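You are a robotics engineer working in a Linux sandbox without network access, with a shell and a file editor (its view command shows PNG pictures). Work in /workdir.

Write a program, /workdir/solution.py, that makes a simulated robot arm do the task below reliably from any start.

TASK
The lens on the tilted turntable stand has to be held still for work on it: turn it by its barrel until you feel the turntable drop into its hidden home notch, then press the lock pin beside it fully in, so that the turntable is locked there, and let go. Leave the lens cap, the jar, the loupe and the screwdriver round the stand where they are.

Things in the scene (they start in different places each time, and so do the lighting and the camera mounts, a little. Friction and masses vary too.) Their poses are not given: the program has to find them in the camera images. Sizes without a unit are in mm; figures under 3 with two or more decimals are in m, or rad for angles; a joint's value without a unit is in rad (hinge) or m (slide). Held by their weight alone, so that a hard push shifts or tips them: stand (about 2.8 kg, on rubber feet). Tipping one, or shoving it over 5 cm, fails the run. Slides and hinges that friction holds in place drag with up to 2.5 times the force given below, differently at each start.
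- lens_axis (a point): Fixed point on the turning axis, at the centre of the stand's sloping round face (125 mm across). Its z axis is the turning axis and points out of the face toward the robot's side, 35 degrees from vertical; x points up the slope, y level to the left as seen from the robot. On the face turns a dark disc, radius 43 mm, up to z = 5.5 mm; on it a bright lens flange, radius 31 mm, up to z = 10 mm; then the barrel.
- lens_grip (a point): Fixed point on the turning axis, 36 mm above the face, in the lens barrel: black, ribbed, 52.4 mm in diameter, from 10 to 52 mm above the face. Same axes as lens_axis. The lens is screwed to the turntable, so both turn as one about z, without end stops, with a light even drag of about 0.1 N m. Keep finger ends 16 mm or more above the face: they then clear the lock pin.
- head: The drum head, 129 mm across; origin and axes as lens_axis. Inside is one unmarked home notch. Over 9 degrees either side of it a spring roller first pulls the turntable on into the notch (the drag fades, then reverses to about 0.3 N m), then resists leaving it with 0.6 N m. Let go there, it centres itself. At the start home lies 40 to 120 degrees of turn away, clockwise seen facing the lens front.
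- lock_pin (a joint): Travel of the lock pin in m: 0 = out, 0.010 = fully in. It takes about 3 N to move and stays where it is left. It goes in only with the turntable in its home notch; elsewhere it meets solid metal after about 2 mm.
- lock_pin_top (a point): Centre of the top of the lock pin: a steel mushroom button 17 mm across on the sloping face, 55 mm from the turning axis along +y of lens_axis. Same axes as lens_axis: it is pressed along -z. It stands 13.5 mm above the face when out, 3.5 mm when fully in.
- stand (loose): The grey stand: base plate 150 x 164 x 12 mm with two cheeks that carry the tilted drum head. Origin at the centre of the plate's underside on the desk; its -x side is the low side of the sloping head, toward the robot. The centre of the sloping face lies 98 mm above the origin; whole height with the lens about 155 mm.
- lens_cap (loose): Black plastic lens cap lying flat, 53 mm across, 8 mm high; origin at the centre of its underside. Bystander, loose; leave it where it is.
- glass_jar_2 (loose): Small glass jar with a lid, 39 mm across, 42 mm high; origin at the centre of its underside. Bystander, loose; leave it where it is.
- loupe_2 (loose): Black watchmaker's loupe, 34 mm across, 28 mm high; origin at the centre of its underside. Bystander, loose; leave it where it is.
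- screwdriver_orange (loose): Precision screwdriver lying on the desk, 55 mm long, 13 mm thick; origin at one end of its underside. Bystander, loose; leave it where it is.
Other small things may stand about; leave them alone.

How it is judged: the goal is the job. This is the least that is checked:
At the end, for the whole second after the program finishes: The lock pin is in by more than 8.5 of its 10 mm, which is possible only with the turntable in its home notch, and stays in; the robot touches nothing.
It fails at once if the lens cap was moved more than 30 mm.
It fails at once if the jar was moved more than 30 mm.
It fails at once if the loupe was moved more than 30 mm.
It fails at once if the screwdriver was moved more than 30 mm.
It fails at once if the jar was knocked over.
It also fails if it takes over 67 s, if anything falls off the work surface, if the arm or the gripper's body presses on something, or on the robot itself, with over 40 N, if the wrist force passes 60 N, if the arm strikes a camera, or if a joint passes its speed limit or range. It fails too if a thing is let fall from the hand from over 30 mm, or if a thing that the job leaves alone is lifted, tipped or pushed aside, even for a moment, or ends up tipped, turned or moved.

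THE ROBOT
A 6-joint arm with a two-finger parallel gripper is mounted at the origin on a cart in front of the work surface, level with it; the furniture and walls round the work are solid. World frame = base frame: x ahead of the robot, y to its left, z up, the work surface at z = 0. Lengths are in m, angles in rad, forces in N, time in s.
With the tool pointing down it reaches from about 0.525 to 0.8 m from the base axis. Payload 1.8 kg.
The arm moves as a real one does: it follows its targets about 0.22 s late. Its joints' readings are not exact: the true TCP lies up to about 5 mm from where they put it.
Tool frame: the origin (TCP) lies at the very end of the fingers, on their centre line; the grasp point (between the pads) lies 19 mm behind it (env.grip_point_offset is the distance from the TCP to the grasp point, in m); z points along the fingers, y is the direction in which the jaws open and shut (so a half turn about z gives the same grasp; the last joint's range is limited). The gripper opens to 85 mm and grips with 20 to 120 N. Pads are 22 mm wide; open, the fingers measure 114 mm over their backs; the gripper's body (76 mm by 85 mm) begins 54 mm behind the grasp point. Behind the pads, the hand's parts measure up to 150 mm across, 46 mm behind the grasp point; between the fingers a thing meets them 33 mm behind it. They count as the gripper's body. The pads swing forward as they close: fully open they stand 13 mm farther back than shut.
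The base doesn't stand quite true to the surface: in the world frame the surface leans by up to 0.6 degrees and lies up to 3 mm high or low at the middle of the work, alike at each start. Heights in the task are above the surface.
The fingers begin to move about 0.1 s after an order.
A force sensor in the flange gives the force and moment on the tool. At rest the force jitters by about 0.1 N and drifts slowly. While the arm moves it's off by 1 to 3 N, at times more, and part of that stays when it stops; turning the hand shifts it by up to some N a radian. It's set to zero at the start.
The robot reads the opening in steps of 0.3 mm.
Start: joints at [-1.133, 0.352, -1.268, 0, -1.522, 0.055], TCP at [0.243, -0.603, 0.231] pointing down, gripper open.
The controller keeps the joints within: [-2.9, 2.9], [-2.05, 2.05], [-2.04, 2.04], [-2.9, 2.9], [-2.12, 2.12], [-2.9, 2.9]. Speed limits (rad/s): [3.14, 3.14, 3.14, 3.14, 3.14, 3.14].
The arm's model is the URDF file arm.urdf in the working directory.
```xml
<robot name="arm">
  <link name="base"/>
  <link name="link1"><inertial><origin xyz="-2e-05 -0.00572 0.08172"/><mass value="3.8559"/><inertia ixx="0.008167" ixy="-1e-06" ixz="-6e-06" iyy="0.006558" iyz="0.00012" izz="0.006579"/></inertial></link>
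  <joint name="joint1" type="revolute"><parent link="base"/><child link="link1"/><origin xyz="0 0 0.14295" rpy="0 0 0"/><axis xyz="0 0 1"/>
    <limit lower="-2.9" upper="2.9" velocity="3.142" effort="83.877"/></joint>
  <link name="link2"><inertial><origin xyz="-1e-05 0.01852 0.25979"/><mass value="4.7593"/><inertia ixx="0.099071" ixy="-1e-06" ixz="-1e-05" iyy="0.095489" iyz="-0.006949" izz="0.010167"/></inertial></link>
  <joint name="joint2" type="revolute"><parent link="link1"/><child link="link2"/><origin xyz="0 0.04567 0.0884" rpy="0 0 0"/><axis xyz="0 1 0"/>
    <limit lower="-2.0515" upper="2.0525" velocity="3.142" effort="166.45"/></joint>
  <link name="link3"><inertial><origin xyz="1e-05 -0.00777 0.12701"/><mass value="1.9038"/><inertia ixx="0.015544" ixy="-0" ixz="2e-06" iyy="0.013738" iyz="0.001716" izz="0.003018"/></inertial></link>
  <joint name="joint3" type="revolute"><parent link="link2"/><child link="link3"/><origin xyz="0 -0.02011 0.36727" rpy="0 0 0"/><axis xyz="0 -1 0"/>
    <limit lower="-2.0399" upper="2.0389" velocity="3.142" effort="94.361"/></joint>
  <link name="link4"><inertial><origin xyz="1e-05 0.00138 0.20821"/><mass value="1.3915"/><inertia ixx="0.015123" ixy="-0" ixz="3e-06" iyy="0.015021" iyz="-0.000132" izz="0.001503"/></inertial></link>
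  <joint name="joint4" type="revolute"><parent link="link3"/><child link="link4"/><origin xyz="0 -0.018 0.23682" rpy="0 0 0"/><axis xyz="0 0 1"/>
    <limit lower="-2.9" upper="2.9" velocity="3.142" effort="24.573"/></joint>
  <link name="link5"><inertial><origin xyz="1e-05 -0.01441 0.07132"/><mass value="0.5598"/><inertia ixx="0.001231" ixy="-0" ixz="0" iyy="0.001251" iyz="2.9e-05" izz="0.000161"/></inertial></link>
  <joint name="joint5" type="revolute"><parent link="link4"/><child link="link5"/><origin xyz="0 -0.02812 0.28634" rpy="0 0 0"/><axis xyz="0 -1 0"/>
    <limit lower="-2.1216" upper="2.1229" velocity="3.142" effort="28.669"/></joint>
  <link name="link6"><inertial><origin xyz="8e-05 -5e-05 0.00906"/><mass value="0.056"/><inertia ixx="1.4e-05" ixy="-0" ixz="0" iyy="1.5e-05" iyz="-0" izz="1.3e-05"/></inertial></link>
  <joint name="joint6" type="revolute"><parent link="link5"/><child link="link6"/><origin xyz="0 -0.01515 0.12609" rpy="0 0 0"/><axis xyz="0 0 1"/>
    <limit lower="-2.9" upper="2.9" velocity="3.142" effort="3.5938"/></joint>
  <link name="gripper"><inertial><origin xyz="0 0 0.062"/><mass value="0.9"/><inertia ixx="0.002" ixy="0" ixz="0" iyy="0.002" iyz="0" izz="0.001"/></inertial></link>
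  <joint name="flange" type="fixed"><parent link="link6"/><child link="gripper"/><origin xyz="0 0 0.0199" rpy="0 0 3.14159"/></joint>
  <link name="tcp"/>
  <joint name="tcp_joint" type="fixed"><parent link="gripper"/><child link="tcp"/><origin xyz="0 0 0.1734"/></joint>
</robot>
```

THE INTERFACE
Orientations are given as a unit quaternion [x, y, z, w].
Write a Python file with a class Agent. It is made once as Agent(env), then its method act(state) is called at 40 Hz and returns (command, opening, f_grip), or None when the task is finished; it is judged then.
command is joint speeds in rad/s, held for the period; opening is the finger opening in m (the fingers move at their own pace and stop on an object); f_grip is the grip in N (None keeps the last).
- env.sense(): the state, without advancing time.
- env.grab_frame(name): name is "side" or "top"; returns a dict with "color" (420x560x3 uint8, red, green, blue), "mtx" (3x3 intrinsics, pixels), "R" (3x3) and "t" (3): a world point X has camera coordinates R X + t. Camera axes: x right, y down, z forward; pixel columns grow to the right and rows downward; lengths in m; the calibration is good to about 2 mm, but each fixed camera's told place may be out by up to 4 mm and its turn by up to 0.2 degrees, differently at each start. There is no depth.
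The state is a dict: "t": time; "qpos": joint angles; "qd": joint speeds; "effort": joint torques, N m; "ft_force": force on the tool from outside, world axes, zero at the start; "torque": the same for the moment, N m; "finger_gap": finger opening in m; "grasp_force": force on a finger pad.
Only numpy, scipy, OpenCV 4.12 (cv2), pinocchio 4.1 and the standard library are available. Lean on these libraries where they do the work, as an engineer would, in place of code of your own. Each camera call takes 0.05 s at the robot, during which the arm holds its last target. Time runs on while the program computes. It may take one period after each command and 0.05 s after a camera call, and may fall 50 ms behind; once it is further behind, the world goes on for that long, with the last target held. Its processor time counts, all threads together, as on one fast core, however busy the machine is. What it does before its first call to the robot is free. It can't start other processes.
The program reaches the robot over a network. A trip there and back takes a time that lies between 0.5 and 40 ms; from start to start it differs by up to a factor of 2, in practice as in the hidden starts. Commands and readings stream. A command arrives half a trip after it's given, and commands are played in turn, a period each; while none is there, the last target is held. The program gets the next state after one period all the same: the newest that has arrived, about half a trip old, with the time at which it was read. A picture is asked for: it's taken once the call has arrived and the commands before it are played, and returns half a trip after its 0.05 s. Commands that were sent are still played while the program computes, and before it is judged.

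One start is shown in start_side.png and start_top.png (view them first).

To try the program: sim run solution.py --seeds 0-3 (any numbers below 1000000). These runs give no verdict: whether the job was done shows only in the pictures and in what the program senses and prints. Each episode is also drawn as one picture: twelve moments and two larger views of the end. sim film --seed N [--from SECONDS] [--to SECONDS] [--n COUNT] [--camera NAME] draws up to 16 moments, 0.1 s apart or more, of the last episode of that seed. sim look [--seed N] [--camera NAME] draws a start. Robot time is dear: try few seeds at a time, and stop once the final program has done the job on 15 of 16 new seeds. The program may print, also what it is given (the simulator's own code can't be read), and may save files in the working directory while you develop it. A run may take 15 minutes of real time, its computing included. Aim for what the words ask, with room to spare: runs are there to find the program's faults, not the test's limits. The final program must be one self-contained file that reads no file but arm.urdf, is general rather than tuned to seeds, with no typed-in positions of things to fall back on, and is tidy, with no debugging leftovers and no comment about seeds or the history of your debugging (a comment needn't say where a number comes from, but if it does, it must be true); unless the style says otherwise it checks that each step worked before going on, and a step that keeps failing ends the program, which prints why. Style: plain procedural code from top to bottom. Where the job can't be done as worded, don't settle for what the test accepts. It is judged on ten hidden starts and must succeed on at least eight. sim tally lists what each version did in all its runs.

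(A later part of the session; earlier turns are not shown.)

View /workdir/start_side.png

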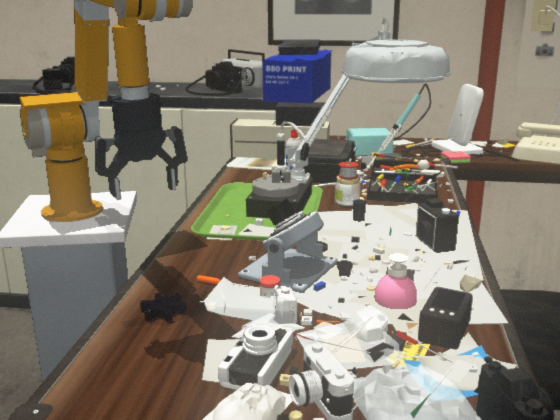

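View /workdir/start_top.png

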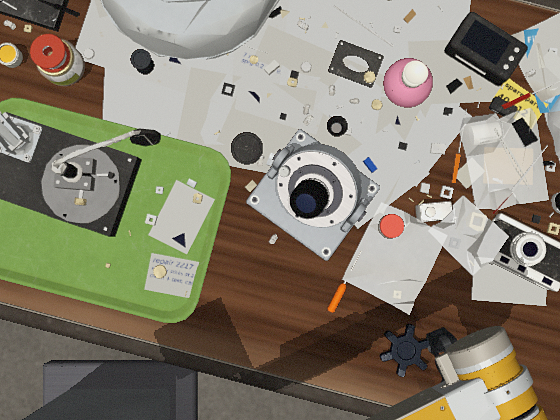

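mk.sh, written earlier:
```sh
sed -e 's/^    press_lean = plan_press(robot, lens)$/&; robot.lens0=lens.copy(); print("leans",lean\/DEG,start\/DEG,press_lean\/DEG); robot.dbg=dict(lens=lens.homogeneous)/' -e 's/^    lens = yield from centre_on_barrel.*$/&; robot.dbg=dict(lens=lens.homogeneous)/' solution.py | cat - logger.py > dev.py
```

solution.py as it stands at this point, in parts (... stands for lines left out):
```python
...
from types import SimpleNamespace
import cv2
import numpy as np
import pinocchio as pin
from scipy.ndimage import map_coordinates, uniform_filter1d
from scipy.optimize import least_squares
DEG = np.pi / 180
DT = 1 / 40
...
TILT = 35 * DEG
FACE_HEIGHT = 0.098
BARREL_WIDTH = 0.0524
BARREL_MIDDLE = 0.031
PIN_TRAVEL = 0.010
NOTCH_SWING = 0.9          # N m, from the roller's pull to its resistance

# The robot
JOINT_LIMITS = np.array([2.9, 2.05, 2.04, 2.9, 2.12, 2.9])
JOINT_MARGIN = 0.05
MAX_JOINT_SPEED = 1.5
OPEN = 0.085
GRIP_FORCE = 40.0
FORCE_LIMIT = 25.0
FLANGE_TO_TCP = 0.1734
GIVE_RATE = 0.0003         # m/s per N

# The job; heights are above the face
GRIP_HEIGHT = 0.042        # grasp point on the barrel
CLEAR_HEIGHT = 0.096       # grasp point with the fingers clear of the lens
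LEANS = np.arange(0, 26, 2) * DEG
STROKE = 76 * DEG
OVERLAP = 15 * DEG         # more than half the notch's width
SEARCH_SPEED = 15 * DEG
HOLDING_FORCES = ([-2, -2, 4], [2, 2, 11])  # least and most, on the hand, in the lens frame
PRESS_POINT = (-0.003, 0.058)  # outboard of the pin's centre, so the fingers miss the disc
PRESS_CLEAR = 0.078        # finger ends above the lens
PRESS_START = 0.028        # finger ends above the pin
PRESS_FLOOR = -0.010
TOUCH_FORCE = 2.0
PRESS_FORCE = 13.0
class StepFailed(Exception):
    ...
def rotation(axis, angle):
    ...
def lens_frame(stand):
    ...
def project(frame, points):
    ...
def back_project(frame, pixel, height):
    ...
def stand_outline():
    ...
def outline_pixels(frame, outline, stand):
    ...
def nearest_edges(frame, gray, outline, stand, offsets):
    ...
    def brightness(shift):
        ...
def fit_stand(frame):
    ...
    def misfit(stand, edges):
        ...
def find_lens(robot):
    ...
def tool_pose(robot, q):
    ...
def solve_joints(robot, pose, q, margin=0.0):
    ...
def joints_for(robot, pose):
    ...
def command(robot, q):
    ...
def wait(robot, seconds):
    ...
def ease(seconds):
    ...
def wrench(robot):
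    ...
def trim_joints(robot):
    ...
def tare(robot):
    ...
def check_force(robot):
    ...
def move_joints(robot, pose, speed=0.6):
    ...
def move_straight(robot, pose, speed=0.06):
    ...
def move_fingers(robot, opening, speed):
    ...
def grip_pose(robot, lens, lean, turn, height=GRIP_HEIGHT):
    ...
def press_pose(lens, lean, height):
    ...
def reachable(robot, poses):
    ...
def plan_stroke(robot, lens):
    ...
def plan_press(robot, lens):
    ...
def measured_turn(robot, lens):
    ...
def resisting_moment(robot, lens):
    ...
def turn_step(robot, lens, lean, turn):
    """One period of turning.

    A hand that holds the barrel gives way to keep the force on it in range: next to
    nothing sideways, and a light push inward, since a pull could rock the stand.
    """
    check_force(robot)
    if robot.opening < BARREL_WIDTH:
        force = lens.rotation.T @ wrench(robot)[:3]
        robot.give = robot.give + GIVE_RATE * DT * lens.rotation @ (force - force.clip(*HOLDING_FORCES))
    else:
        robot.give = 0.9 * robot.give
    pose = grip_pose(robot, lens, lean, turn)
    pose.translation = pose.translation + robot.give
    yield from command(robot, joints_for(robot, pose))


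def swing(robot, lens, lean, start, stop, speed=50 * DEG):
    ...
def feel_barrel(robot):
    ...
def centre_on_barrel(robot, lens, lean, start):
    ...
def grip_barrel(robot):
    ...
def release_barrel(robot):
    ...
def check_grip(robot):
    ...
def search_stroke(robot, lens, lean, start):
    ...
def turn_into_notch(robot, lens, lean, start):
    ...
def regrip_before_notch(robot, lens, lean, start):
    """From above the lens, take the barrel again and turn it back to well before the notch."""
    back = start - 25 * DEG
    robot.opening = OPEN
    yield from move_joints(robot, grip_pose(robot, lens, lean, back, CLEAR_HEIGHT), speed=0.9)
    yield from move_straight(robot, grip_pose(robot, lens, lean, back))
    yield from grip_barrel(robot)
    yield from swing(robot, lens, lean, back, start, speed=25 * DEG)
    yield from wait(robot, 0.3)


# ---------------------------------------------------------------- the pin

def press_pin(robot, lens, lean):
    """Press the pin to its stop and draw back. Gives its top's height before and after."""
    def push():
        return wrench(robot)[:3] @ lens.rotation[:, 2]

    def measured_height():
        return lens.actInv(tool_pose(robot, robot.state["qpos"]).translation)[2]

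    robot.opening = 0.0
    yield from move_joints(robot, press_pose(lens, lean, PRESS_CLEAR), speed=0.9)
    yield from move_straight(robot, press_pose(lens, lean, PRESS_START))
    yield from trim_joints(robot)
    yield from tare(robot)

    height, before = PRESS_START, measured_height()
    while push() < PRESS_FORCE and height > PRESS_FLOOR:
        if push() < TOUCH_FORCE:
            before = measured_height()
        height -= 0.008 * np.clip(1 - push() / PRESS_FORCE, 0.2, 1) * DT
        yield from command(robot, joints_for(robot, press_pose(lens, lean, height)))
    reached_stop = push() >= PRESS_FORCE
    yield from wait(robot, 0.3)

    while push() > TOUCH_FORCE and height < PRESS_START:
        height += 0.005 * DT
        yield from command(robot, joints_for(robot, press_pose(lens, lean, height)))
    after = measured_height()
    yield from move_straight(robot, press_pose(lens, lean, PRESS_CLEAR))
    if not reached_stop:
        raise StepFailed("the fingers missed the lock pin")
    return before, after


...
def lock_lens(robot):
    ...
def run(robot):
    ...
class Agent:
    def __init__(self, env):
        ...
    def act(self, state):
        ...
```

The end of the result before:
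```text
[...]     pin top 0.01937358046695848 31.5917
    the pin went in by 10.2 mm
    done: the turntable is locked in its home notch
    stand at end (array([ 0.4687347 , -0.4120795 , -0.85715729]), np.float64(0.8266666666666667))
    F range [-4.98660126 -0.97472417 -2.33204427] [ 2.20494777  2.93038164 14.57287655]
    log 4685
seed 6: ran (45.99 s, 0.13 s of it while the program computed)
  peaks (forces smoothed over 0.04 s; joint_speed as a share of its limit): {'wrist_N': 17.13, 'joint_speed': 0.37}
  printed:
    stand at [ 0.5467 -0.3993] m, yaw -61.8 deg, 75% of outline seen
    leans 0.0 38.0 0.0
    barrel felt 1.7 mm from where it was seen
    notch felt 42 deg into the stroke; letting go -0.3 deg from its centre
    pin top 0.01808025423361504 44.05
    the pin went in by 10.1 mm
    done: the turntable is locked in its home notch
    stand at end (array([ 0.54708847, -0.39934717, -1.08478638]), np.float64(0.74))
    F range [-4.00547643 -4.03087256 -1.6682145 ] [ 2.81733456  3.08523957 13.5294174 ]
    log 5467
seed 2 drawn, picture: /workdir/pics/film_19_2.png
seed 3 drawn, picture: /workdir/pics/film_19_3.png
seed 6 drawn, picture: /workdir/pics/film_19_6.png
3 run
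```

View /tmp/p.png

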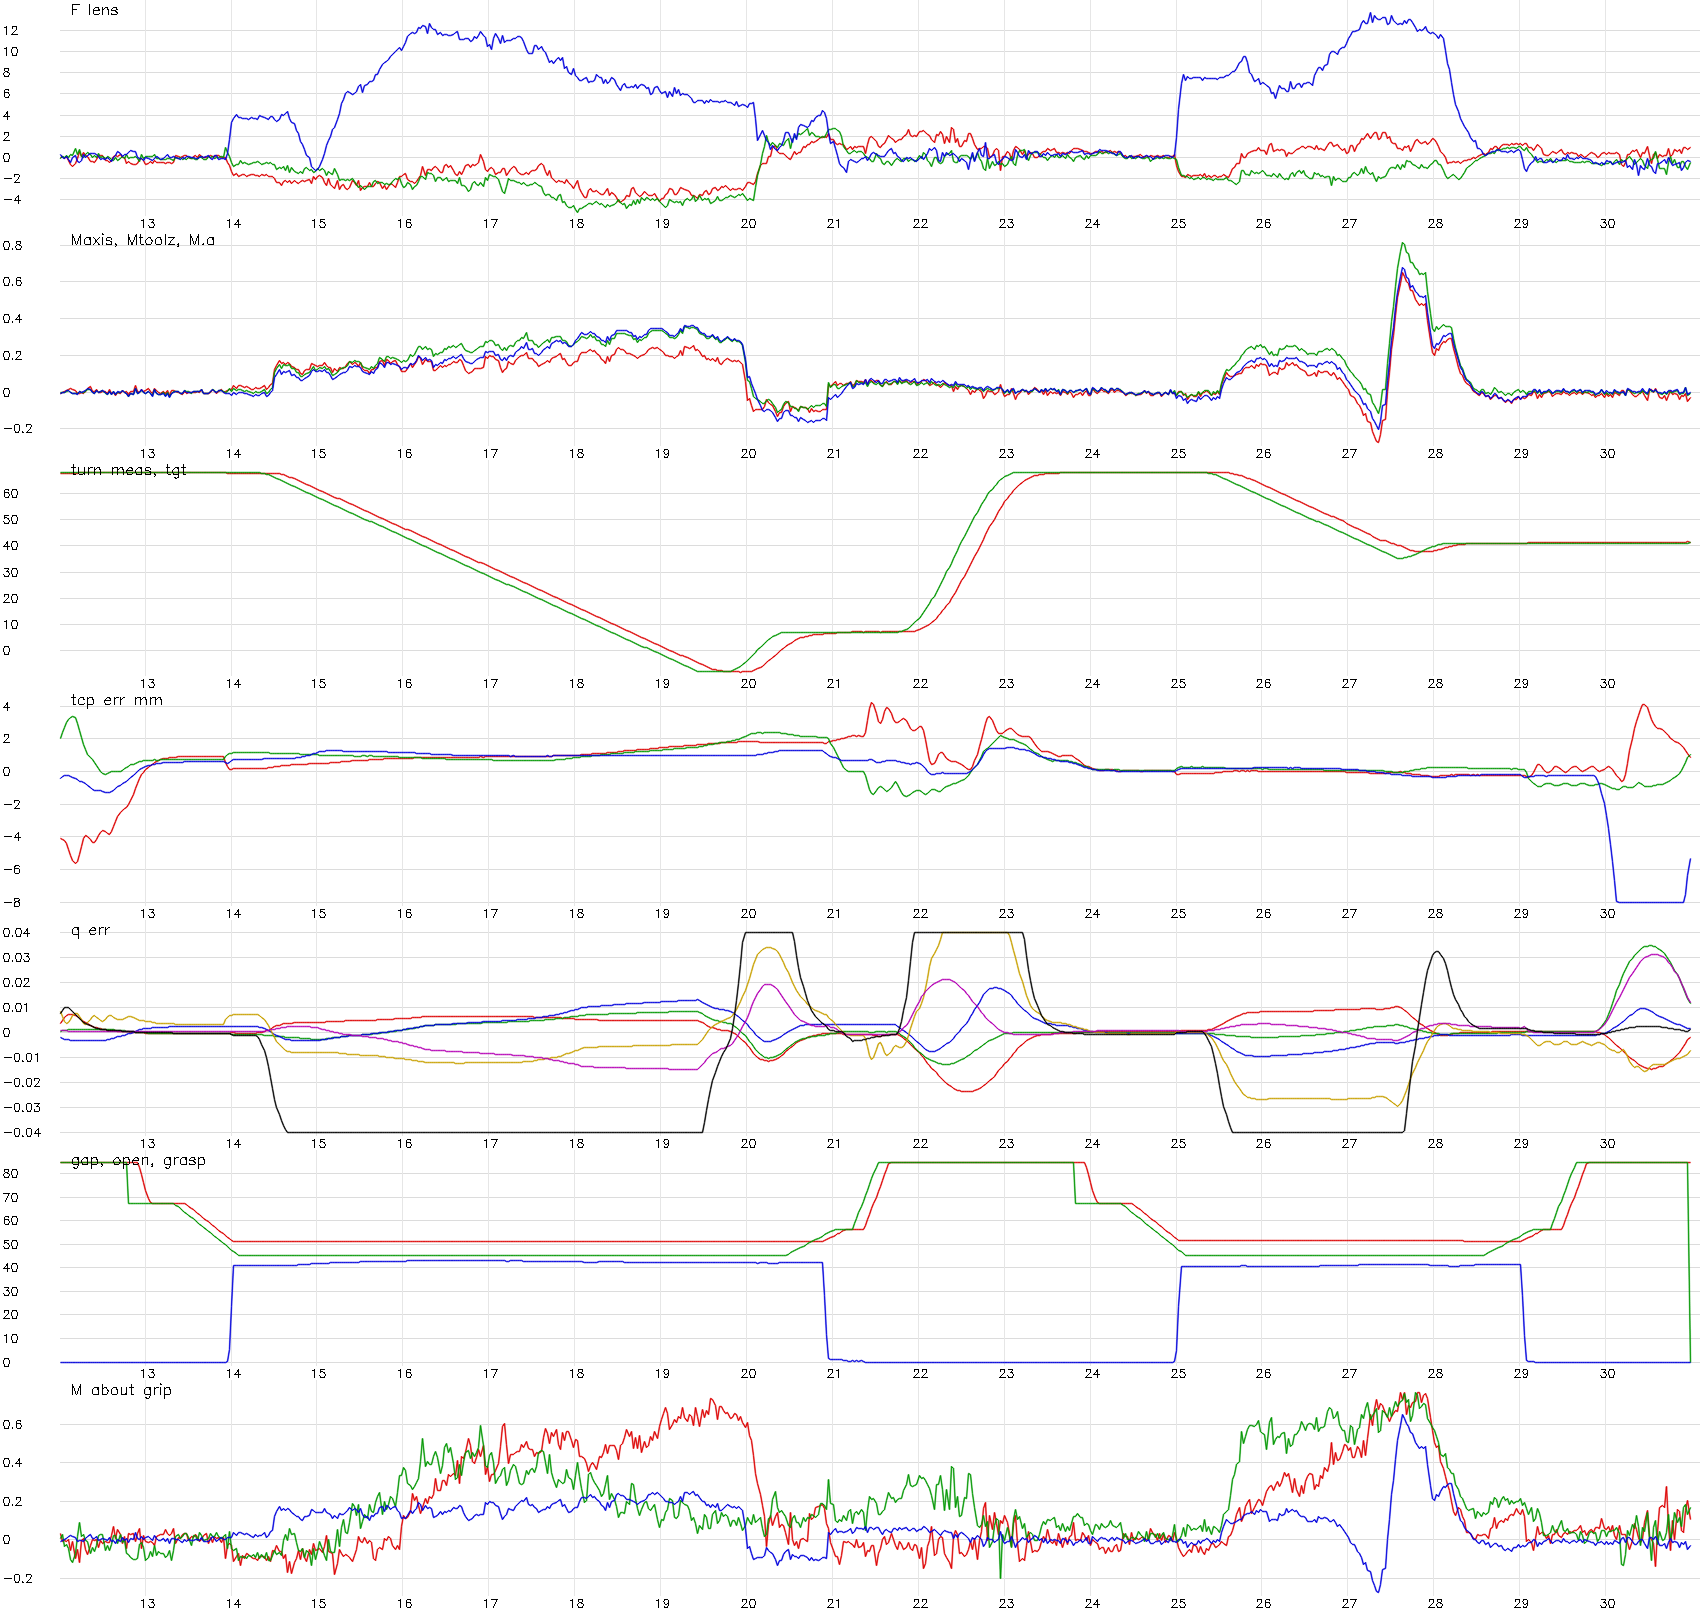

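```bash
cd /workdir; python3 - <<'E'
s=open('solution.py').read()
def rep(a,b):
    global s
    assert s.count(a)==1,a
    s=s.replace(a,b)
rep("""    def measured_height():
""","""    def touching():
        return push() > TOUCH_FORCE or robot.state["grasp_force"] > TOUCH_FORCE / 2

    def measured_height():
""")
rep("        if push() < TOUCH_FORCE:\n","        if not touching():\n")
rep("    while push() > TOUCH_FORCE and height","    while touching() and height")
rep("""    if robot.opening < BARREL_WIDTH:
""","""    if robot.opening < BARREL_WIDTH:
        if abs(resisting_moment(robot, lens)) > MOMENT_LIMIT:
            raise StepFailed("the lens is jammed")
""")
rep("FORCE_LIMIT = 25.0\n","FORCE_LIMIT = 25.0\nMOMENT_LIMIT = 1.5\n")
rep("to well before the notch","to before the notch")
open('solution.py','w').write(s)
E
sed -n '155,500p' solution.py; sim run solution.py --seeds 100-107
```

```text
    def misfit(stand, edges):
        pixels, outward = outline_pixels(frame, outline, stand)
        return ((pixels - edges) * outward).sum(1)

    for reach in (5, 4, 3, 2, 2):
        edges, strength = nearest_edges(frame, gray, outline, stand, np.linspace(-reach, reach, 41))
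        seen = strength > 8
        stand = least_squares(lambda pose: misfit(pose, edges) * seen, stand,
                              loss="cauchy", f_scale=0.5, x_scale=[1, 1, 15]).x
    return stand, np.mean(seen & (abs(misfit(stand, edges)) < 1))


def find_lens(robot):
    for _ in range(3):
        stand, matched = fit_stand(robot.env.grab_frame("top"))
        if matched > 0.55:
            print(f"stand at {stand[:2].round(4)} m, yaw {stand[2] / DEG:.1f} deg, {matched:.0%} of outline seen")
            return lens_frame(stand)
    raise StepFailed("the stand was not found in the top picture")


# ---------------------------------------------------------------- moving

def tool_pose(robot, q):
    pin.framesForwardKinematics(robot.model, robot.data, q)
    return robot.data.oMf[robot.tcp].copy()


def solve_joints(robot, pose, q, margin=0.0):
    """The joint angles near q that put the TCP at pose, or None if it is out of reach."""
    for _ in range(40):
        error = pin.log6(tool_pose(robot, q).actInv(pose)).vector
        if np.linalg.norm(error) < 1e-6:
            return q if np.all(abs(q) < JOINT_LIMITS - margin) else None
        jacobian = pin.computeFrameJacobian(robot.model, robot.data, q, robot.tcp)
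        step = np.linalg.lstsq(jacobian, error, rcond=None)[0]
        q = q + step / max(1, abs(step).max() / 0.3)
    return None


def joints_for(robot, pose):
    q = solve_joints(robot, pose, robot.target)
    if q is None:
        raise StepFailed("a pose is out of the arm's reach")
    return q


def command(robot, q):
    """One period of moving the joint targets, with their trim, toward q."""
    speed = (q + robot.trim - robot.sent) / DT
    speed /= max(1, abs(speed).max() / MAX_JOINT_SPEED)
    robot.target, robot.sent = q, robot.sent + speed * DT
    yield speed, robot.opening, GRIP_FORCE


def wait(robot, seconds):
    for _ in range(round(seconds / DT)):
        yield from command(robot, robot.target)


def ease(seconds):
    """Fractions from 0 to 1 with a smooth start and stop, one per period."""
    return (1 - np.cos(np.linspace(0, np.pi, max(round(seconds / DT), 8) + 1)[1:])) / 2


def wrench(robot):
    return np.r_[robot.state["ft_force"], robot.state["torque"]] - robot.tare


def trim_joints(robot):
    """Let the arm come to rest, then make up what its joints miss their targets by."""
    yield from wait(robot, 0.45)
    start, miss = robot.trim, robot.target - robot.state["qpos"]
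    for s in ease(0.2):
        robot.trim = start + s * miss
        yield from wait(robot, DT)


def tare(robot):
    """Let the arm come to rest, then zero the force sensor."""
    yield from wait(robot, 0.4)
    readings = []
    for _ in range(6):
        yield from wait(robot, DT)
        readings.append(wrench(robot))
    robot.tare = robot.tare + np.mean(readings, axis=0)


def check_force(robot):
    if np.linalg.norm(wrench(robot)[:3]) > FORCE_LIMIT:
        raise StepFailed("the hand met an unexpected force")


def move_joints(robot, pose, speed=0.6):
    start, goal = robot.target, joints_for(robot, pose)
    for s in ease(0.3 + abs(goal - start).max() / speed):
        check_force(robot)
        yield from command(robot, start + s * (goal - start))


def move_straight(robot, pose, speed=0.06):
    start = tool_pose(robot, robot.target)
    for s in ease(0.2 + np.linalg.norm(pose.translation - start.translation) / speed):
        check_force(robot)
        yield from command(robot, joints_for(robot, pin.SE3.Interpolate(start, pose, s)))


def move_fingers(robot, opening, speed):
    steps = round(abs(opening - robot.opening) / speed / DT)
    for width in np.linspace(robot.opening, opening, steps + 2)[1:]:
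        check_force(robot)
        robot.opening = width
        yield from wait(robot, DT)
    yield from wait(robot, 0.2)


# ---------------------------------------------------------------- planning

def grip_pose(robot, lens, lean, turn, height=GRIP_HEIGHT):
    """The hand astride the barrel, leaning about its jaw axis and turned about the lens axis."""
    hand = rotation("z", turn) @ rotation("y", lean) @ rotation("x", np.pi)
    return lens * pin.SE3(hand, np.array([0, 0, height]) + robot.env.grip_point_offset * hand[:, 2])


def press_pose(lens, lean, height):
    """The shut fingers beside the barrel, their narrow side toward it, leaning up the slope."""
    hand = rotation("y", lean) @ rotation("z", np.pi / 2) @ rotation("x", np.pi)
    return lens * pin.SE3(hand, np.array([*PRESS_POINT, height]))


def reachable(robot, poses):
    q = robot.target
    for pose in poses:
        q = solve_joints(robot, pose, q, JOINT_MARGIN)
        if q is None:
            return False
    return True


def plan_stroke(robot, lens):
    """The least lean at which a whole stroke is in reach, and the turn at which it starts.

    With the hand in line with the lens the elbow may have to fold past its limit;
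    leaning the hand away from the base opens it.
    """
    for lean in LEANS:
        for middle in np.array([0, 10, -10, 20, -20, 30, -30, 40, -40]) * DEG:
            turns = middle + np.array([-0.5, 0, 0.5]) * STROKE
            if reachable(robot, (grip_pose(robot, lens, lean, turn, height)
                                 for height in (CLEAR_HEIGHT, GRIP_HEIGHT) for turn in turns)):
                return lean, turns[-1]
    raise StepFailed("the barrel is out of the arm's reach")


def plan_press(robot, lens):
    """The least lean at which the lock pin is in reach."""
    for lean in LEANS:
        if reachable(robot, (press_pose(lens, lean, height) for height in (PRESS_CLEAR, PRESS_FLOOR))):
            return lean
    raise StepFailed("the lock pin is out of the arm's reach")


# ---------------------------------------------------------------- the barrel

def measured_turn(robot, lens):
    """The hand's turn about the lens axis, from the joint readings."""
    jaw = lens.rotation.T @ tool_pose(robot, robot.state["qpos"]).rotation[:, 1]
    return np.arctan2(jaw[0], -jaw[1])


def resisting_moment(robot, lens):
    """The moment about the lens axis with which the lens resists a clockwise turn."""
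    force, moment = np.split(wrench(robot), 2)
    flange = tool_pose(robot, robot.state["qpos"]).act(np.array([0, 0, -FLANGE_TO_TCP]))
    return (moment + np.cross(flange - lens.translation, force)) @ lens.rotation[:, 2]


def turn_step(robot, lens, lean, turn):
    """One period of turning.

    A hand that holds the barrel gives way to keep the force on it in range: next to
    nothing sideways, and a light push inward, since a pull could rock the stand.
    """
    check_force(robot)
    if robot.opening < BARREL_WIDTH:
        if abs(resisting_moment(robot, lens)) > MOMENT_LIMIT:
            raise StepFailed("the lens is jammed")
        force = lens.rotation.T @ wrench(robot)[:3]
        robot.give = robot.give + GIVE_RATE * DT * lens.rotation @ (force - force.clip(*HOLDING_FORCES))
    else:
        robot.give = 0.9 * robot.give
    pose = grip_pose(robot, lens, lean, turn)
    pose.translation = pose.translation + robot.give
    yield from command(robot, joints_for(robot, pose))


def swing(robot, lens, lean, start, stop, speed=50 * DEG):
    for s in ease(0.2 + abs(stop - start) / speed):
        yield from turn_step(robot, lens, lean, start + s * (stop - start))


def feel_barrel(robot):
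    """Close until a pad touches. Gives the jaw axis, and where along it the barrel's centre lies."""
    yield from tare(robot)
    while robot.opening > BARREL_WIDTH - 0.008:
        robot.opening -= 0.018 * DT
        yield from wait(robot, DT)
        hand, gap = tool_pose(robot, robot.state["qpos"]), robot.state["finger_gap"]
        jaw = hand.rotation[:, 1]
        push = wrench(robot)[:3] @ jaw
        if abs(push) > 1.5 or robot.state["grasp_force"] > 3:
            yield from move_fingers(robot, OPEN, speed=0.1)
            return jaw, hand.translation @ jaw + np.sign(push) * max(0, gap - BARREL_WIDTH) / 2
    raise StepFailed("the barrel is not between the fingers")


def centre_on_barrel(robot, lens, lean, start):
    """Feel the barrel at the end of the stroke and at its start. Gives the corrected lens frame."""
    jaw_a, along_a = yield from feel_barrel(robot)
    yield from swing(robot, lens, lean, start - STROKE, start)
    jaw_b, along_b = yield from feel_barrel(robot)
    axis = lens.rotation[:, 2]
    origin = np.linalg.solve([jaw_a, jaw_b, axis], [along_a, along_b, axis @ lens.translation])
    correction = np.linalg.norm(origin - lens.translation)
    if correction > 0.02:
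        raise StepFailed("the barrel was felt far from where it was seen")
    print(f"barrel felt {correction * 1000:.1f} mm from where it was seen")
    return pin.SE3(lens.rotation, origin)


def grip_barrel(robot):
    yield from trim_joints(robot)
    robot.opening, robot.give = BARREL_WIDTH + 0.015, np.zeros(3)
    yield from tare(robot)
    yield from move_fingers(robot, BARREL_WIDTH - 0.007, speed=0.03)
    check_grip(robot)


def release_barrel(robot):
    yield from move_fingers(robot, BARREL_WIDTH + 0.004, speed=0.02)
    yield from move_fingers(robot, OPEN, speed=0.1)


def check_grip(robot):
    if abs(robot.state["finger_gap"] - BARREL_WIDTH) > 0.004 or robot.state["grasp_force"] < GRIP_FORCE / 3:
        raise StepFailed("the fingers do not hold the barrel")


def search_stroke(robot, lens, lean, start):
    """Turn clockwise for one stroke at most.

    The notch shows as a quick rise of the moment, from pull to resistance, and its
    centre lies halfway up. Gives the turn reached and the turn at that centre, or None.
    """
    turn, moments, turns = start, [], []
    for tick in range(round((STROKE / SEARCH_SPEED + 0.4) / DT)):
        turn = max(start - STROKE, turn - SEARCH_SPEED * DT * min(1, (tick + 1) / 8))
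        yield from turn_step(robot, lens, lean, turn)
        check_grip(robot)
        if start - turn < 6 * DEG:  # the drag is still building up
            continue
        moments.append(resisting_moment(robot, lens))
        turns.append(measured_turn(robot, lens))
        recent = uniform_filter1d(moments[-24:], 3, mode="nearest")
        lowest = recent.argmin()
        rise = recent[lowest:] - recent[lowest]
        if rise[-3:].min() > NOTCH_SWING * 2 / 3:
            return turn, turns[-len(rise):][np.argmax(rise > NOTCH_SWING / 2)]
    return turn, None


def turn_into_notch(robot, lens, lean, start):
    """With the barrel held at the start of a stroke, find the notch and let go in it."""
    for _ in range(3):
        turn, centre = yield from search_stroke(robot, lens, lean, start)
        if centre is not None:
            break
        # Turn back a little, so that the next stroke crosses the whole of a notch only just entered.
        yield from swing(robot, lens, lean, turn, turn + OVERLAP, speed=30 * DEG)
        yield from release_barrel(robot)
        yield from swing(robot, lens, lean, turn + OVERLAP, start)
        yield from grip_barrel(robot)
    else:
        raise StepFailed("no notch was felt in three strokes")
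    yield from swing(robot, lens, lean, turn, centre, speed=15 * DEG)
    yield from wait(robot, 0.4)
    print(f"notch felt {(start - centre) / DEG:.0f} deg into the stroke; "
          f"letting go {(measured_turn(robot, lens) - centre) / DEG:+.1f} deg from its centre")
    yield from release_barrel(robot)
    yield from move_straight(robot, grip_pose(robot, lens, lean, centre, CLEAR_HEIGHT))


def regrip_before_notch(robot, lens, lean, start):
    """From above the lens, take the barrel again and turn it back to before the notch."""
    back = start - 25 * DEG
    robot.opening = OPEN
    yield from move_joints(robot, grip_pose(robot, lens, lean, back, CLEAR_HEIGHT), speed=0.9)
    yield from move_straight(robot, grip_pose(robot, lens, lean, back))
    yield from grip_barrel(robot)
    yield from swing(robot, lens, lean, back, start, speed=25 * DEG)
    yield from wait(robot, 0.3)


# ---------------------------------------------------------------- the pin

def press_pin(robot, lens, lean):
    """Press the pin to its stop and draw back. Gives its top's height before and after."""
    def push():
        return wrench(robot)[:3] @ lens.rotation[:, 2]

    def touching():
        return push() > TOUCH_FORCE or robot.state["grasp_force"] > TOUCH_FORCE / 2

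    def measured_height():
        return lens.actInv(tool_pose(robot, robot.state["qpos"]).translation)[2]

    robot.opening = 0.0
    yield from move_joints(robot, press_pose(lens, lean, PRESS_CLEAR), speed=0.9)
    yield from move_straight(robot, press_pose(lens, lean, PRESS_START))
    yield from trim_joints(robot)
    yield from tare(robot)

    height, before = PRESS_START, measured_height()
    while push() < PRESS_FORCE and height > PRESS_FLOOR:
        if not touching():
            before = measured_height()
        height -= 0.008 * np.clip(1 - push() / PRESS_FORCE, 0.2, 1) * DT
        yield from command(robot, joints_for(robot, press_pose(lens, lean, height)))
    reached_stop = push() >= PRESS_FORCE
    yield from wait(robot, 0.3)

    while touching() and height < PRESS_START:
        height += 0.005 * DT
        yield from command(robot, joints_for(robot, press_pose(lens, lean, height)))
    after = measured_height()
    yield from move_straight(robot, press_pose(lens, lean, PRESS_CLEAR))
    if not reached_stop:
        raise StepFailed("the fingers missed the lock pin")
    return before, after


# ---------------------------------------------------------------- the job

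def lock_lens(robot):
    lens = find_lens(robot)
    lean, start = plan_stroke(robot, lens)
seed 100: ran (34.34 s, 0.07 s of it while the program computed)
  peaks (forces smoothed over 0.04 s; joint_speed as a share of its limit): {'wrist_N': 16.81, 'joint_speed': 0.38}
  printed:
    stand at [ 0.4863 -0.3994] m, yaw -41.8 deg, 87% of outline seen
    barrel felt 5.4 mm from where it was seen
    notch felt 69 deg into the stroke; letting go -0.5 deg from its centre
    the pin went in by 10.1 mm
    done: the turntable is locked in its home notch
seed 101: ran (33.37 s, 0.07 s of it while the program computed)
  peaks (forces smoothed over 0.04 s; joint_speed as a share of its limit): {'wrist_N': 17.43, 'joint_speed': 0.37}
  printed:
    stand at [ 0.4704 -0.422 ] m, yaw -44.8 deg, 87% of outline seen
    barrel felt 2.7 mm from where it was seen
    notch felt 55 deg into the stroke; letting go -0.4 deg from its centre
    the pin went in by 10.0 mm
    done: the turntable is locked in its home notch
seed 102: ran (33.31 s, 0.06 s of it while the program computed)
  peaks (forces smoothed over 0.04 s; joint_speed as a share of its limit): {'wrist_N': 18.81, 'joint_speed': 0.37}
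  printed:
    stand at [ 0.5201 -0.4231] m, yaw -48.9 deg, 93% of outline seen
    barrel felt 5.6 mm from where it was seen
    notch felt 51 deg into the stroke; letting go -0.6 deg from its centre
    the pin went in by 10.2 mm
    done: the turntable is locked in its home notch
seed 103: ran (44.95 s, 0.05 s of it while the program computed)
  peaks (forces smoothed over 0.04 s; joint_speed as a share of its limit): {'wrist_N': 17.16, 'joint_speed': 0.38}
  printed:
    stand at [ 0.5421 -0.4182] m, yaw -63.8 deg, 81% of outline seen
    barrel felt 9.8 mm from where it was seen
    notch felt 26 deg into the stroke; letting go +0.0 deg from its centre
    the pin went in by 10.0 mm
    done: the turntable is locked in its home notch
seed 104: ran (34.08 s, 0.06 s of it while the program computed)
  peaks (forces smoothed over 0.04 s; joint_speed as a share of its limit): {'wrist_N': 19.08, 'joint_speed': 0.37}
  printed:
    stand at [ 0.5191 -0.4254] m, yaw -51.8 deg, 90% of outline seen
    barrel felt 6.4 mm from where it was seen
    notch felt 56 deg into the stroke; letting go -0.3 deg from its centre
    the pin went in by 10.0 mm
    done: the turntable is locked in its home notch
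seed 105: ran (43.58 s, 0.06 s of it while the program computed)
  peaks (forces smoothed over 0.04 s; joint_speed as a share of its limit): {'wrist_N': 18.17, 'joint_speed': 0.34}
  printed:
    stand at [ 0.5354 -0.3882] m, yaw -61.3 deg, 76% of outline seen
    barrel felt 8.8 mm from where it was seen
    notch felt 37 deg into the stroke; letting go -0.0 deg from its centre
    the pin went in by 10.0 mm
    done: the turntable is locked in its home notch
seed 106: ran (45.64 s, 0.07 s of it while the program computed)
  peaks (forces smoothed over 0.04 s; joint_speed as a share of its limit): {'wrist_N': 18.11, 'joint_speed': 0.38}
  printed:
    stand at [ 0.5463 -0.4297] m, yaw -53.2 deg, 80% of outline seen
    barrel felt 5.0 mm from where it was seen
    notch felt 56 deg into the stroke; letting go -0.5 deg from its centre
    the pin went in by 10.1 mm
    done: the turntable is locked in its home notch
seed 107: ran (42.32 s, 0.07 s of it while the program computed)
  peaks (forces smoothed over 0.04 s; joint_speed as a share of its limit): {'wrist_N': 19.79, 'joint_speed': 0.35}
  printed:
    stand at [ 0.5358 -0.4338] m, yaw -46.6 deg, 78% of outline seen
    barrel felt 1.4 mm from where it was seen
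    notch felt 23 deg into the stroke; letting go +0.0 deg from its centre
    the pin went in by 10.0 mm
    done: the turntable is locked in its home notch
seed 100 drawn, picture: /workdir/pics/film_27_100.png
seed 101 drawn, picture: /workdir/pics/film_27_101.png
seed 102 drawn, picture: /workdir/pics/film_27_102.png
seed 103 drawn, picture: /workdir/pics/film_27_103.png
seed 104 drawn, picture: /workdir/pics/film_27_104.png
seed 105 drawn, picture: /workdir/pics/film_27_105.png
seed 106 drawn, picture: /workdir/pics/film_27_106.png
seed 107 drawn, picture: /workdir/pics/film_27_107.png
8 run
```

```bash
cd /workdir; sim run solution.py --seeds 108-115; sim tally; python3 - <<'E'
import cv2,glob,numpy as np
fs=[sorted(glob.glob(f'pics/film_*_{s}.png'))[-1] for s in range(100,116)]
ims=[cv2.imread(f)[675:1125,100:550] for f in fs]
cv2.imwrite('/tmp/ends.png',np.vstack([np.hstack(ims[i:i+4]) for i in range(0,16,4)]))
E
```

View /tmp/ends.png

```text
seed 108: ran (34.67 s, 0.07 s of it while the program computed)
  peaks (forces smoothed over 0.04 s; joint_speed as a share of its limit): {'wrist_N': 17.34, 'joint_speed': 0.38}
  printed:
    stand at [ 0.4698 -0.3936] m, yaw -52.4 deg, 87% of outline seen
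    barrel felt 1.7 mm from where it was seen
    notch felt 71 deg into the stroke; letting go -0.0 deg from its centre
    the pin went in by 10.0 mm
    done: the turntable is locked in its home notch
seed 109: ran (32.86 s, 0.06 s of it while the program computed)
  peaks (forces smoothed over 0.04 s; joint_speed as a share of its limit): {'wrist_N': 17.04, 'joint_speed': 0.35}
  printed:
    stand at [ 0.4762 -0.4144] m, yaw -68.1 deg, 87% of outline seen
    barrel felt 5.7 mm from where it was seen
    notch felt 42 deg into the stroke; letting go -0.5 deg from its centre
    the pin went in by 10.0 mm
    done: the turntable is locked in its home notch
seed 110: ran (43.82 s, 0.07 s of it while the program computed)
  peaks (forces smoothed over 0.04 s; joint_speed as a share of its limit): {'wrist_N': 16.03, 'joint_speed': 0.37}
  printed:
    stand at [ 0.4721 -0.3951] m, yaw -52.2 deg, 88% of outline seen
    barrel felt 8.1 mm from where it was seen
    notch felt 45 deg into the stroke; letting go -0.1 deg from its centre
    the pin went in by 10.0 mm
    done: the turntable is locked in its home notch
seed 111: ran (34.23 s, 0.05 s of it while the program computed)
  peaks (forces smoothed over 0.04 s; joint_speed as a share of its limit): {'wrist_N': 16.5, 'joint_speed': 0.37}
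  printed:
    stand at [ 0.5205 -0.4171] m, yaw -49.6 deg, 87% of outline seen
    barrel felt 3.0 mm from where it was seen
    notch felt 49 deg into the stroke; letting go -0.7 deg from its centre
    the pin went in by 10.1 mm
    done: the turntable is locked in its home notch
seed 112: ran (43.53 s, 0.06 s of it while the program computed)
  peaks (forces smoothed over 0.04 s; joint_speed as a share of its limit): {'wrist_N': 18.97, 'joint_speed': 0.35}
  printed:
    stand at [ 0.5327 -0.4022] m, yaw -50.3 deg, 89% of outline seen
    barrel felt 6.4 mm from where it was seen
    notch felt 36 deg into the stroke; letting go -0.5 deg from its centre
    the pin went in by 10.1 mm
    done: the turntable is locked in its home notch
seed 113: ran (41.06 s, 0.06 s of it while the program computed)
  peaks (forces smoothed over 0.04 s; joint_speed as a share of its limit): {'wrist_N': 16.93, 'joint_speed': 0.35}
  printed:
    stand at [ 0.4718 -0.4146] m, yaw -47.9 deg, 87% of outline seen
    barrel felt 5.4 mm from where it was seen
    notch felt 16 deg into the stroke; letting go -0.6 deg from its centre
    the pin went in by 10.0 mm
    done: the turntable is locked in its home notch
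seed 114: ran (41.86 s, 0.06 s of it while the program computed)
  peaks (forces smoothed over 0.04 s; joint_speed as a share of its limit): {'wrist_N': 19.75, 'joint_speed': 0.35}
  printed:
    stand at [ 0.5197 -0.4203] m, yaw -44.5 deg, 78% of outline seen
    barrel felt 8.4 mm from where it was seen
    notch felt 28 deg into the stroke; letting go -0.5 deg from its centre
    the pin went in by 10.0 mm
    done: the turntable is locked in its home notch
seed 115: ran (34.93 s, 0.05 s of it while the program computed)
  peaks (forces smoothed over 0.04 s; joint_speed as a share of its limit): {'wrist_N': 16.66, 'joint_speed': 0.38}
  printed:
    stand at [ 0.5397 -0.4065] m, yaw -68.9 deg, 86% of outline seen
    barrel felt 4.0 mm from where it was seen
    notch felt 40 deg into the stroke; letting go -0.2 deg from its centre
    the pin went in by 10.0 mm
    done: the turntable is locked in its home notch
seed 108 drawn, picture: /workdir/pics/film_35_108.png
seed 109 drawn, picture: /workdir/pics/film_35_109.png
seed 110 drawn, picture: /workdir/pics/film_35_110.png
seed 111 drawn, picture: /workdir/pics/film_35_111.png
seed 112 drawn, picture: /workdir/pics/film_35_112.png
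seed 113 drawn, picture: /workdir/pics/film_35_113.png
seed 114 drawn, picture: /workdir/pics/film_35_114.png
seed 115 drawn, picture: /workdir/pics/film_35_115.png
8 run
version 1, grab.py: 8 runs, on seeds 0-7; peak wrist force 0 N, highest fall 0 mm, largest shift of a thing to be left alone 0 mm
version 2, exp1.py: 1 runs, on seeds 3; peak wrist force 19 N, highest fall 0 mm, largest shift of a thing to be left alone 0 mm
version 3, dev.py: 2 runs, on seeds 3,5; peak wrist force 22 N, highest fall 0 mm, largest shift of a thing to be left alone 0 mm
version 4, dev.py: 4 runs, on seeds 0-2,4; peak wrist force 17 N, highest fall 0 mm, largest shift of a thing to be left alone 0 mm
version 5, fault.py: 1 runs, on seeds 7; peak wrist force 19 N, highest fall 0 mm, largest shift of a thing to be left alone 0 mm
version 6, dev.py: 3 runs, on seeds 2-3,6; peak wrist force 17 N, highest fall 0 mm, largest shift of a thing to be left alone 0 mm
version 7, solution.py as it stands: 16 runs, on seeds 100-115; peak wrist force 20 N, highest fall 0 mm, largest shift of a thing to be left alone 0 mm
```

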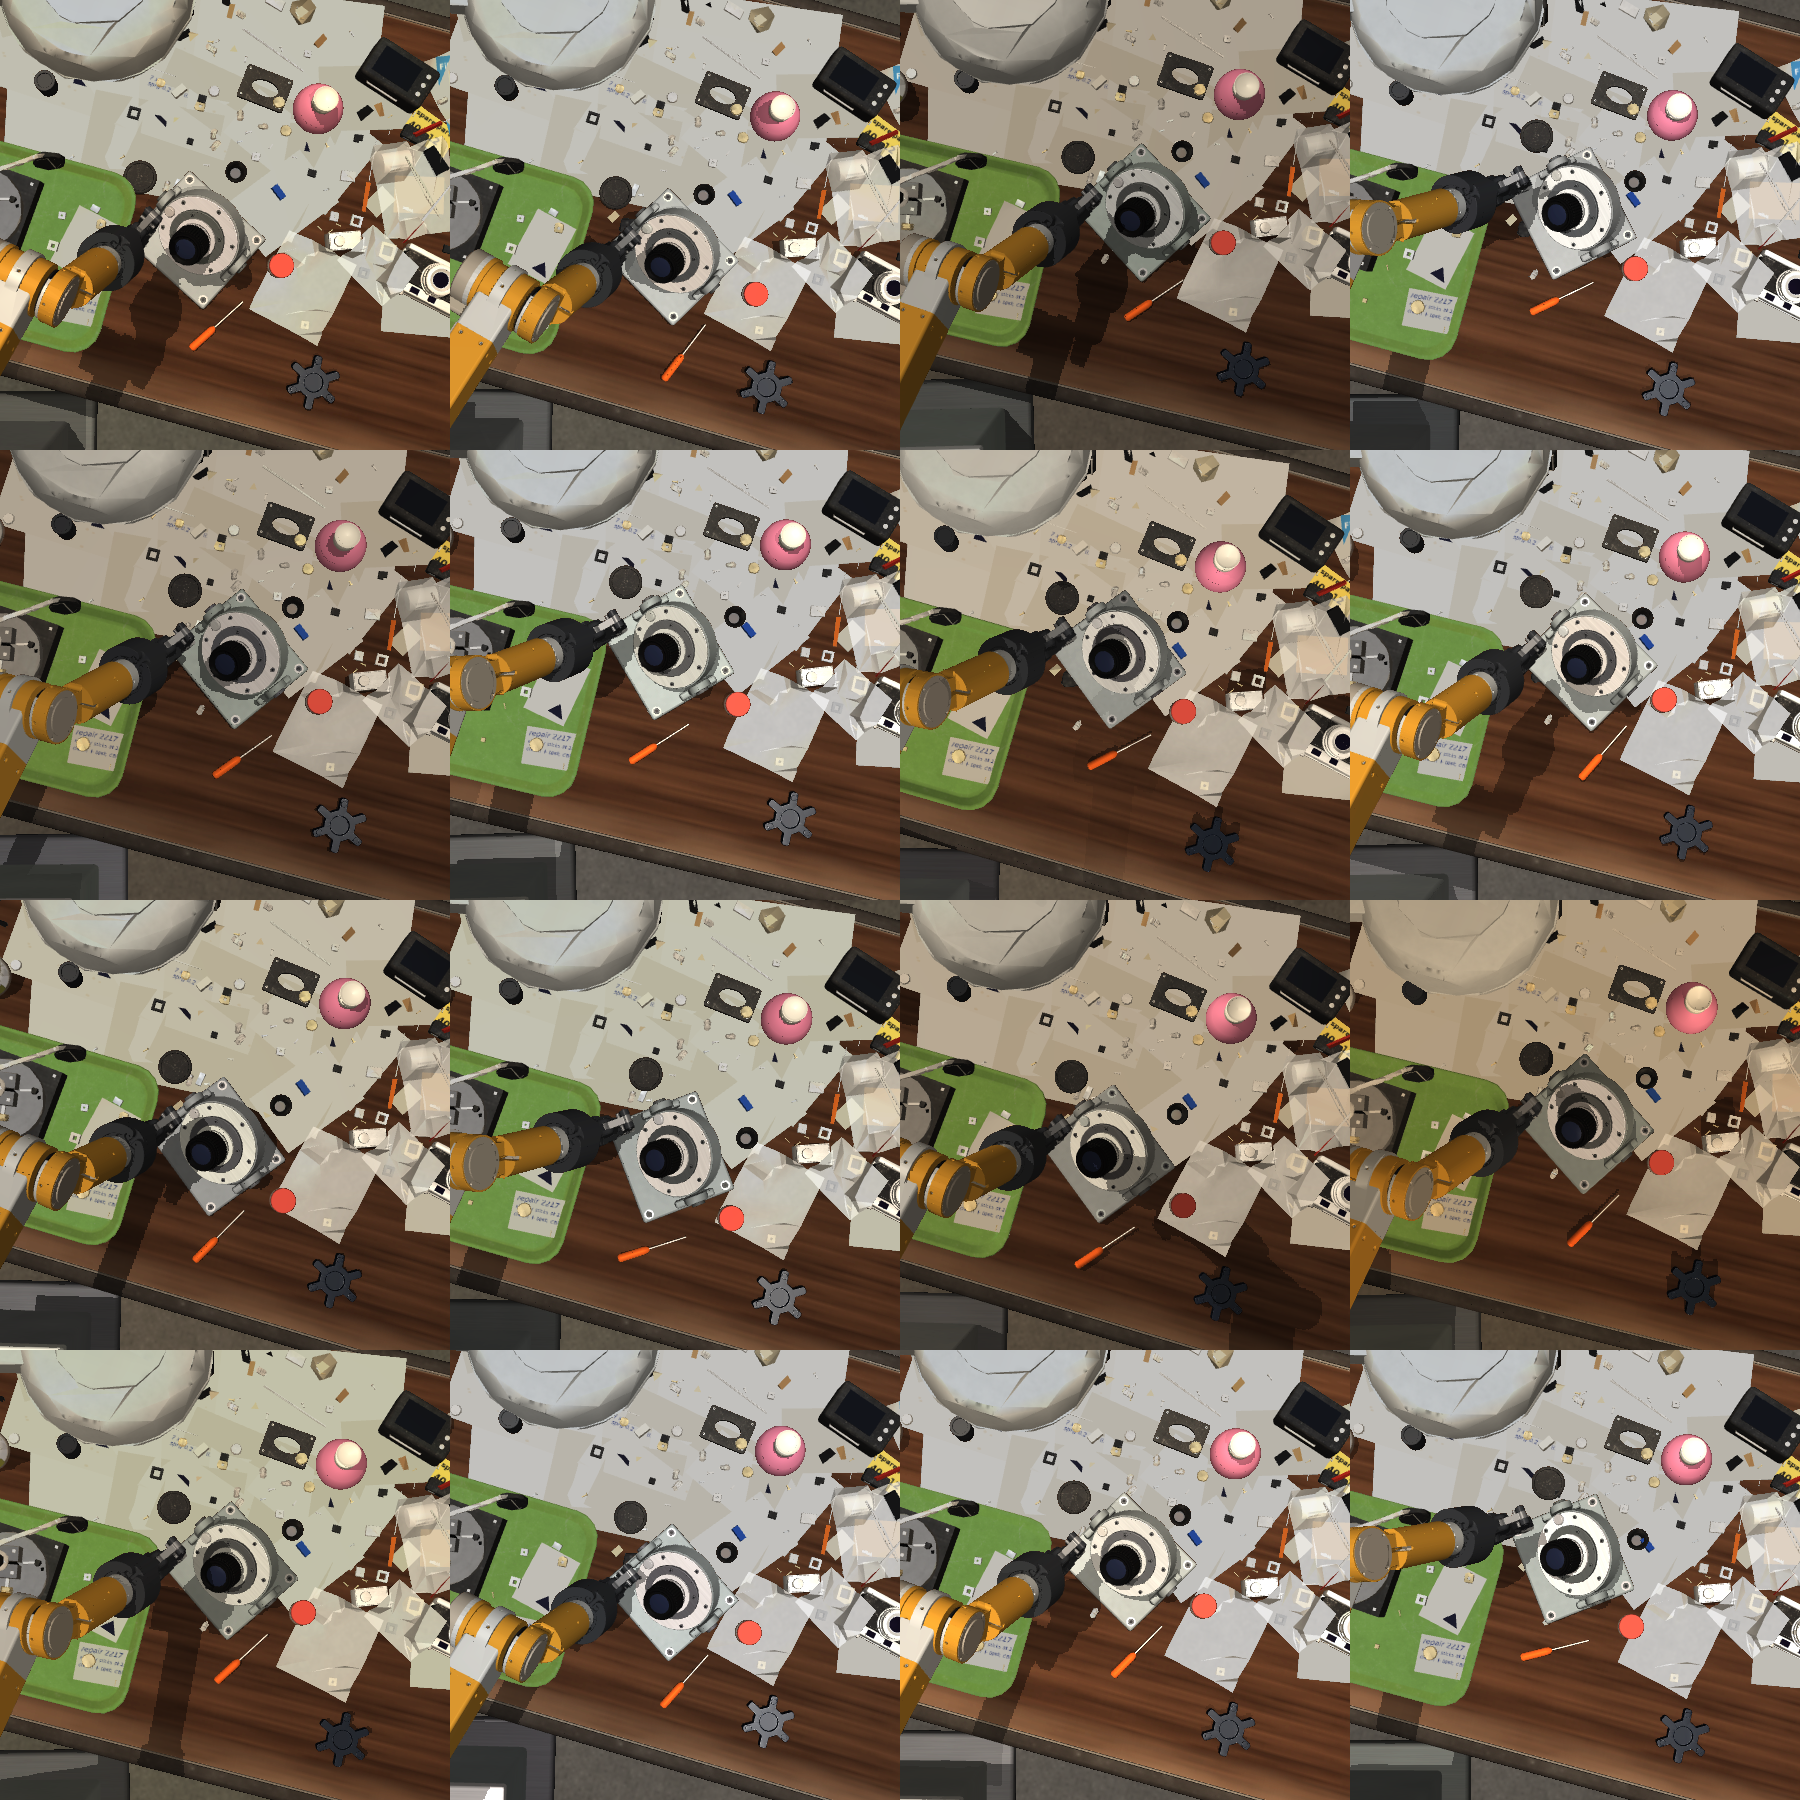

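```bash
cd /workdir; rm -rf data __pycache__ dev.py fault.py exp1*.py grab.py logger.py mk.sh p[123].py plot.py t[123].py vis.py; ls; sim tally | tail -1
```

```text
arm.urdf
pics
solution.py
start_side.png
start_top.png
version 7, solution.py as it stands: 16 runs, on seeds 100-115; peak wrist force 20 N, highest fall 0 mm, largest shift of a thing to be left alone 0 mm
```

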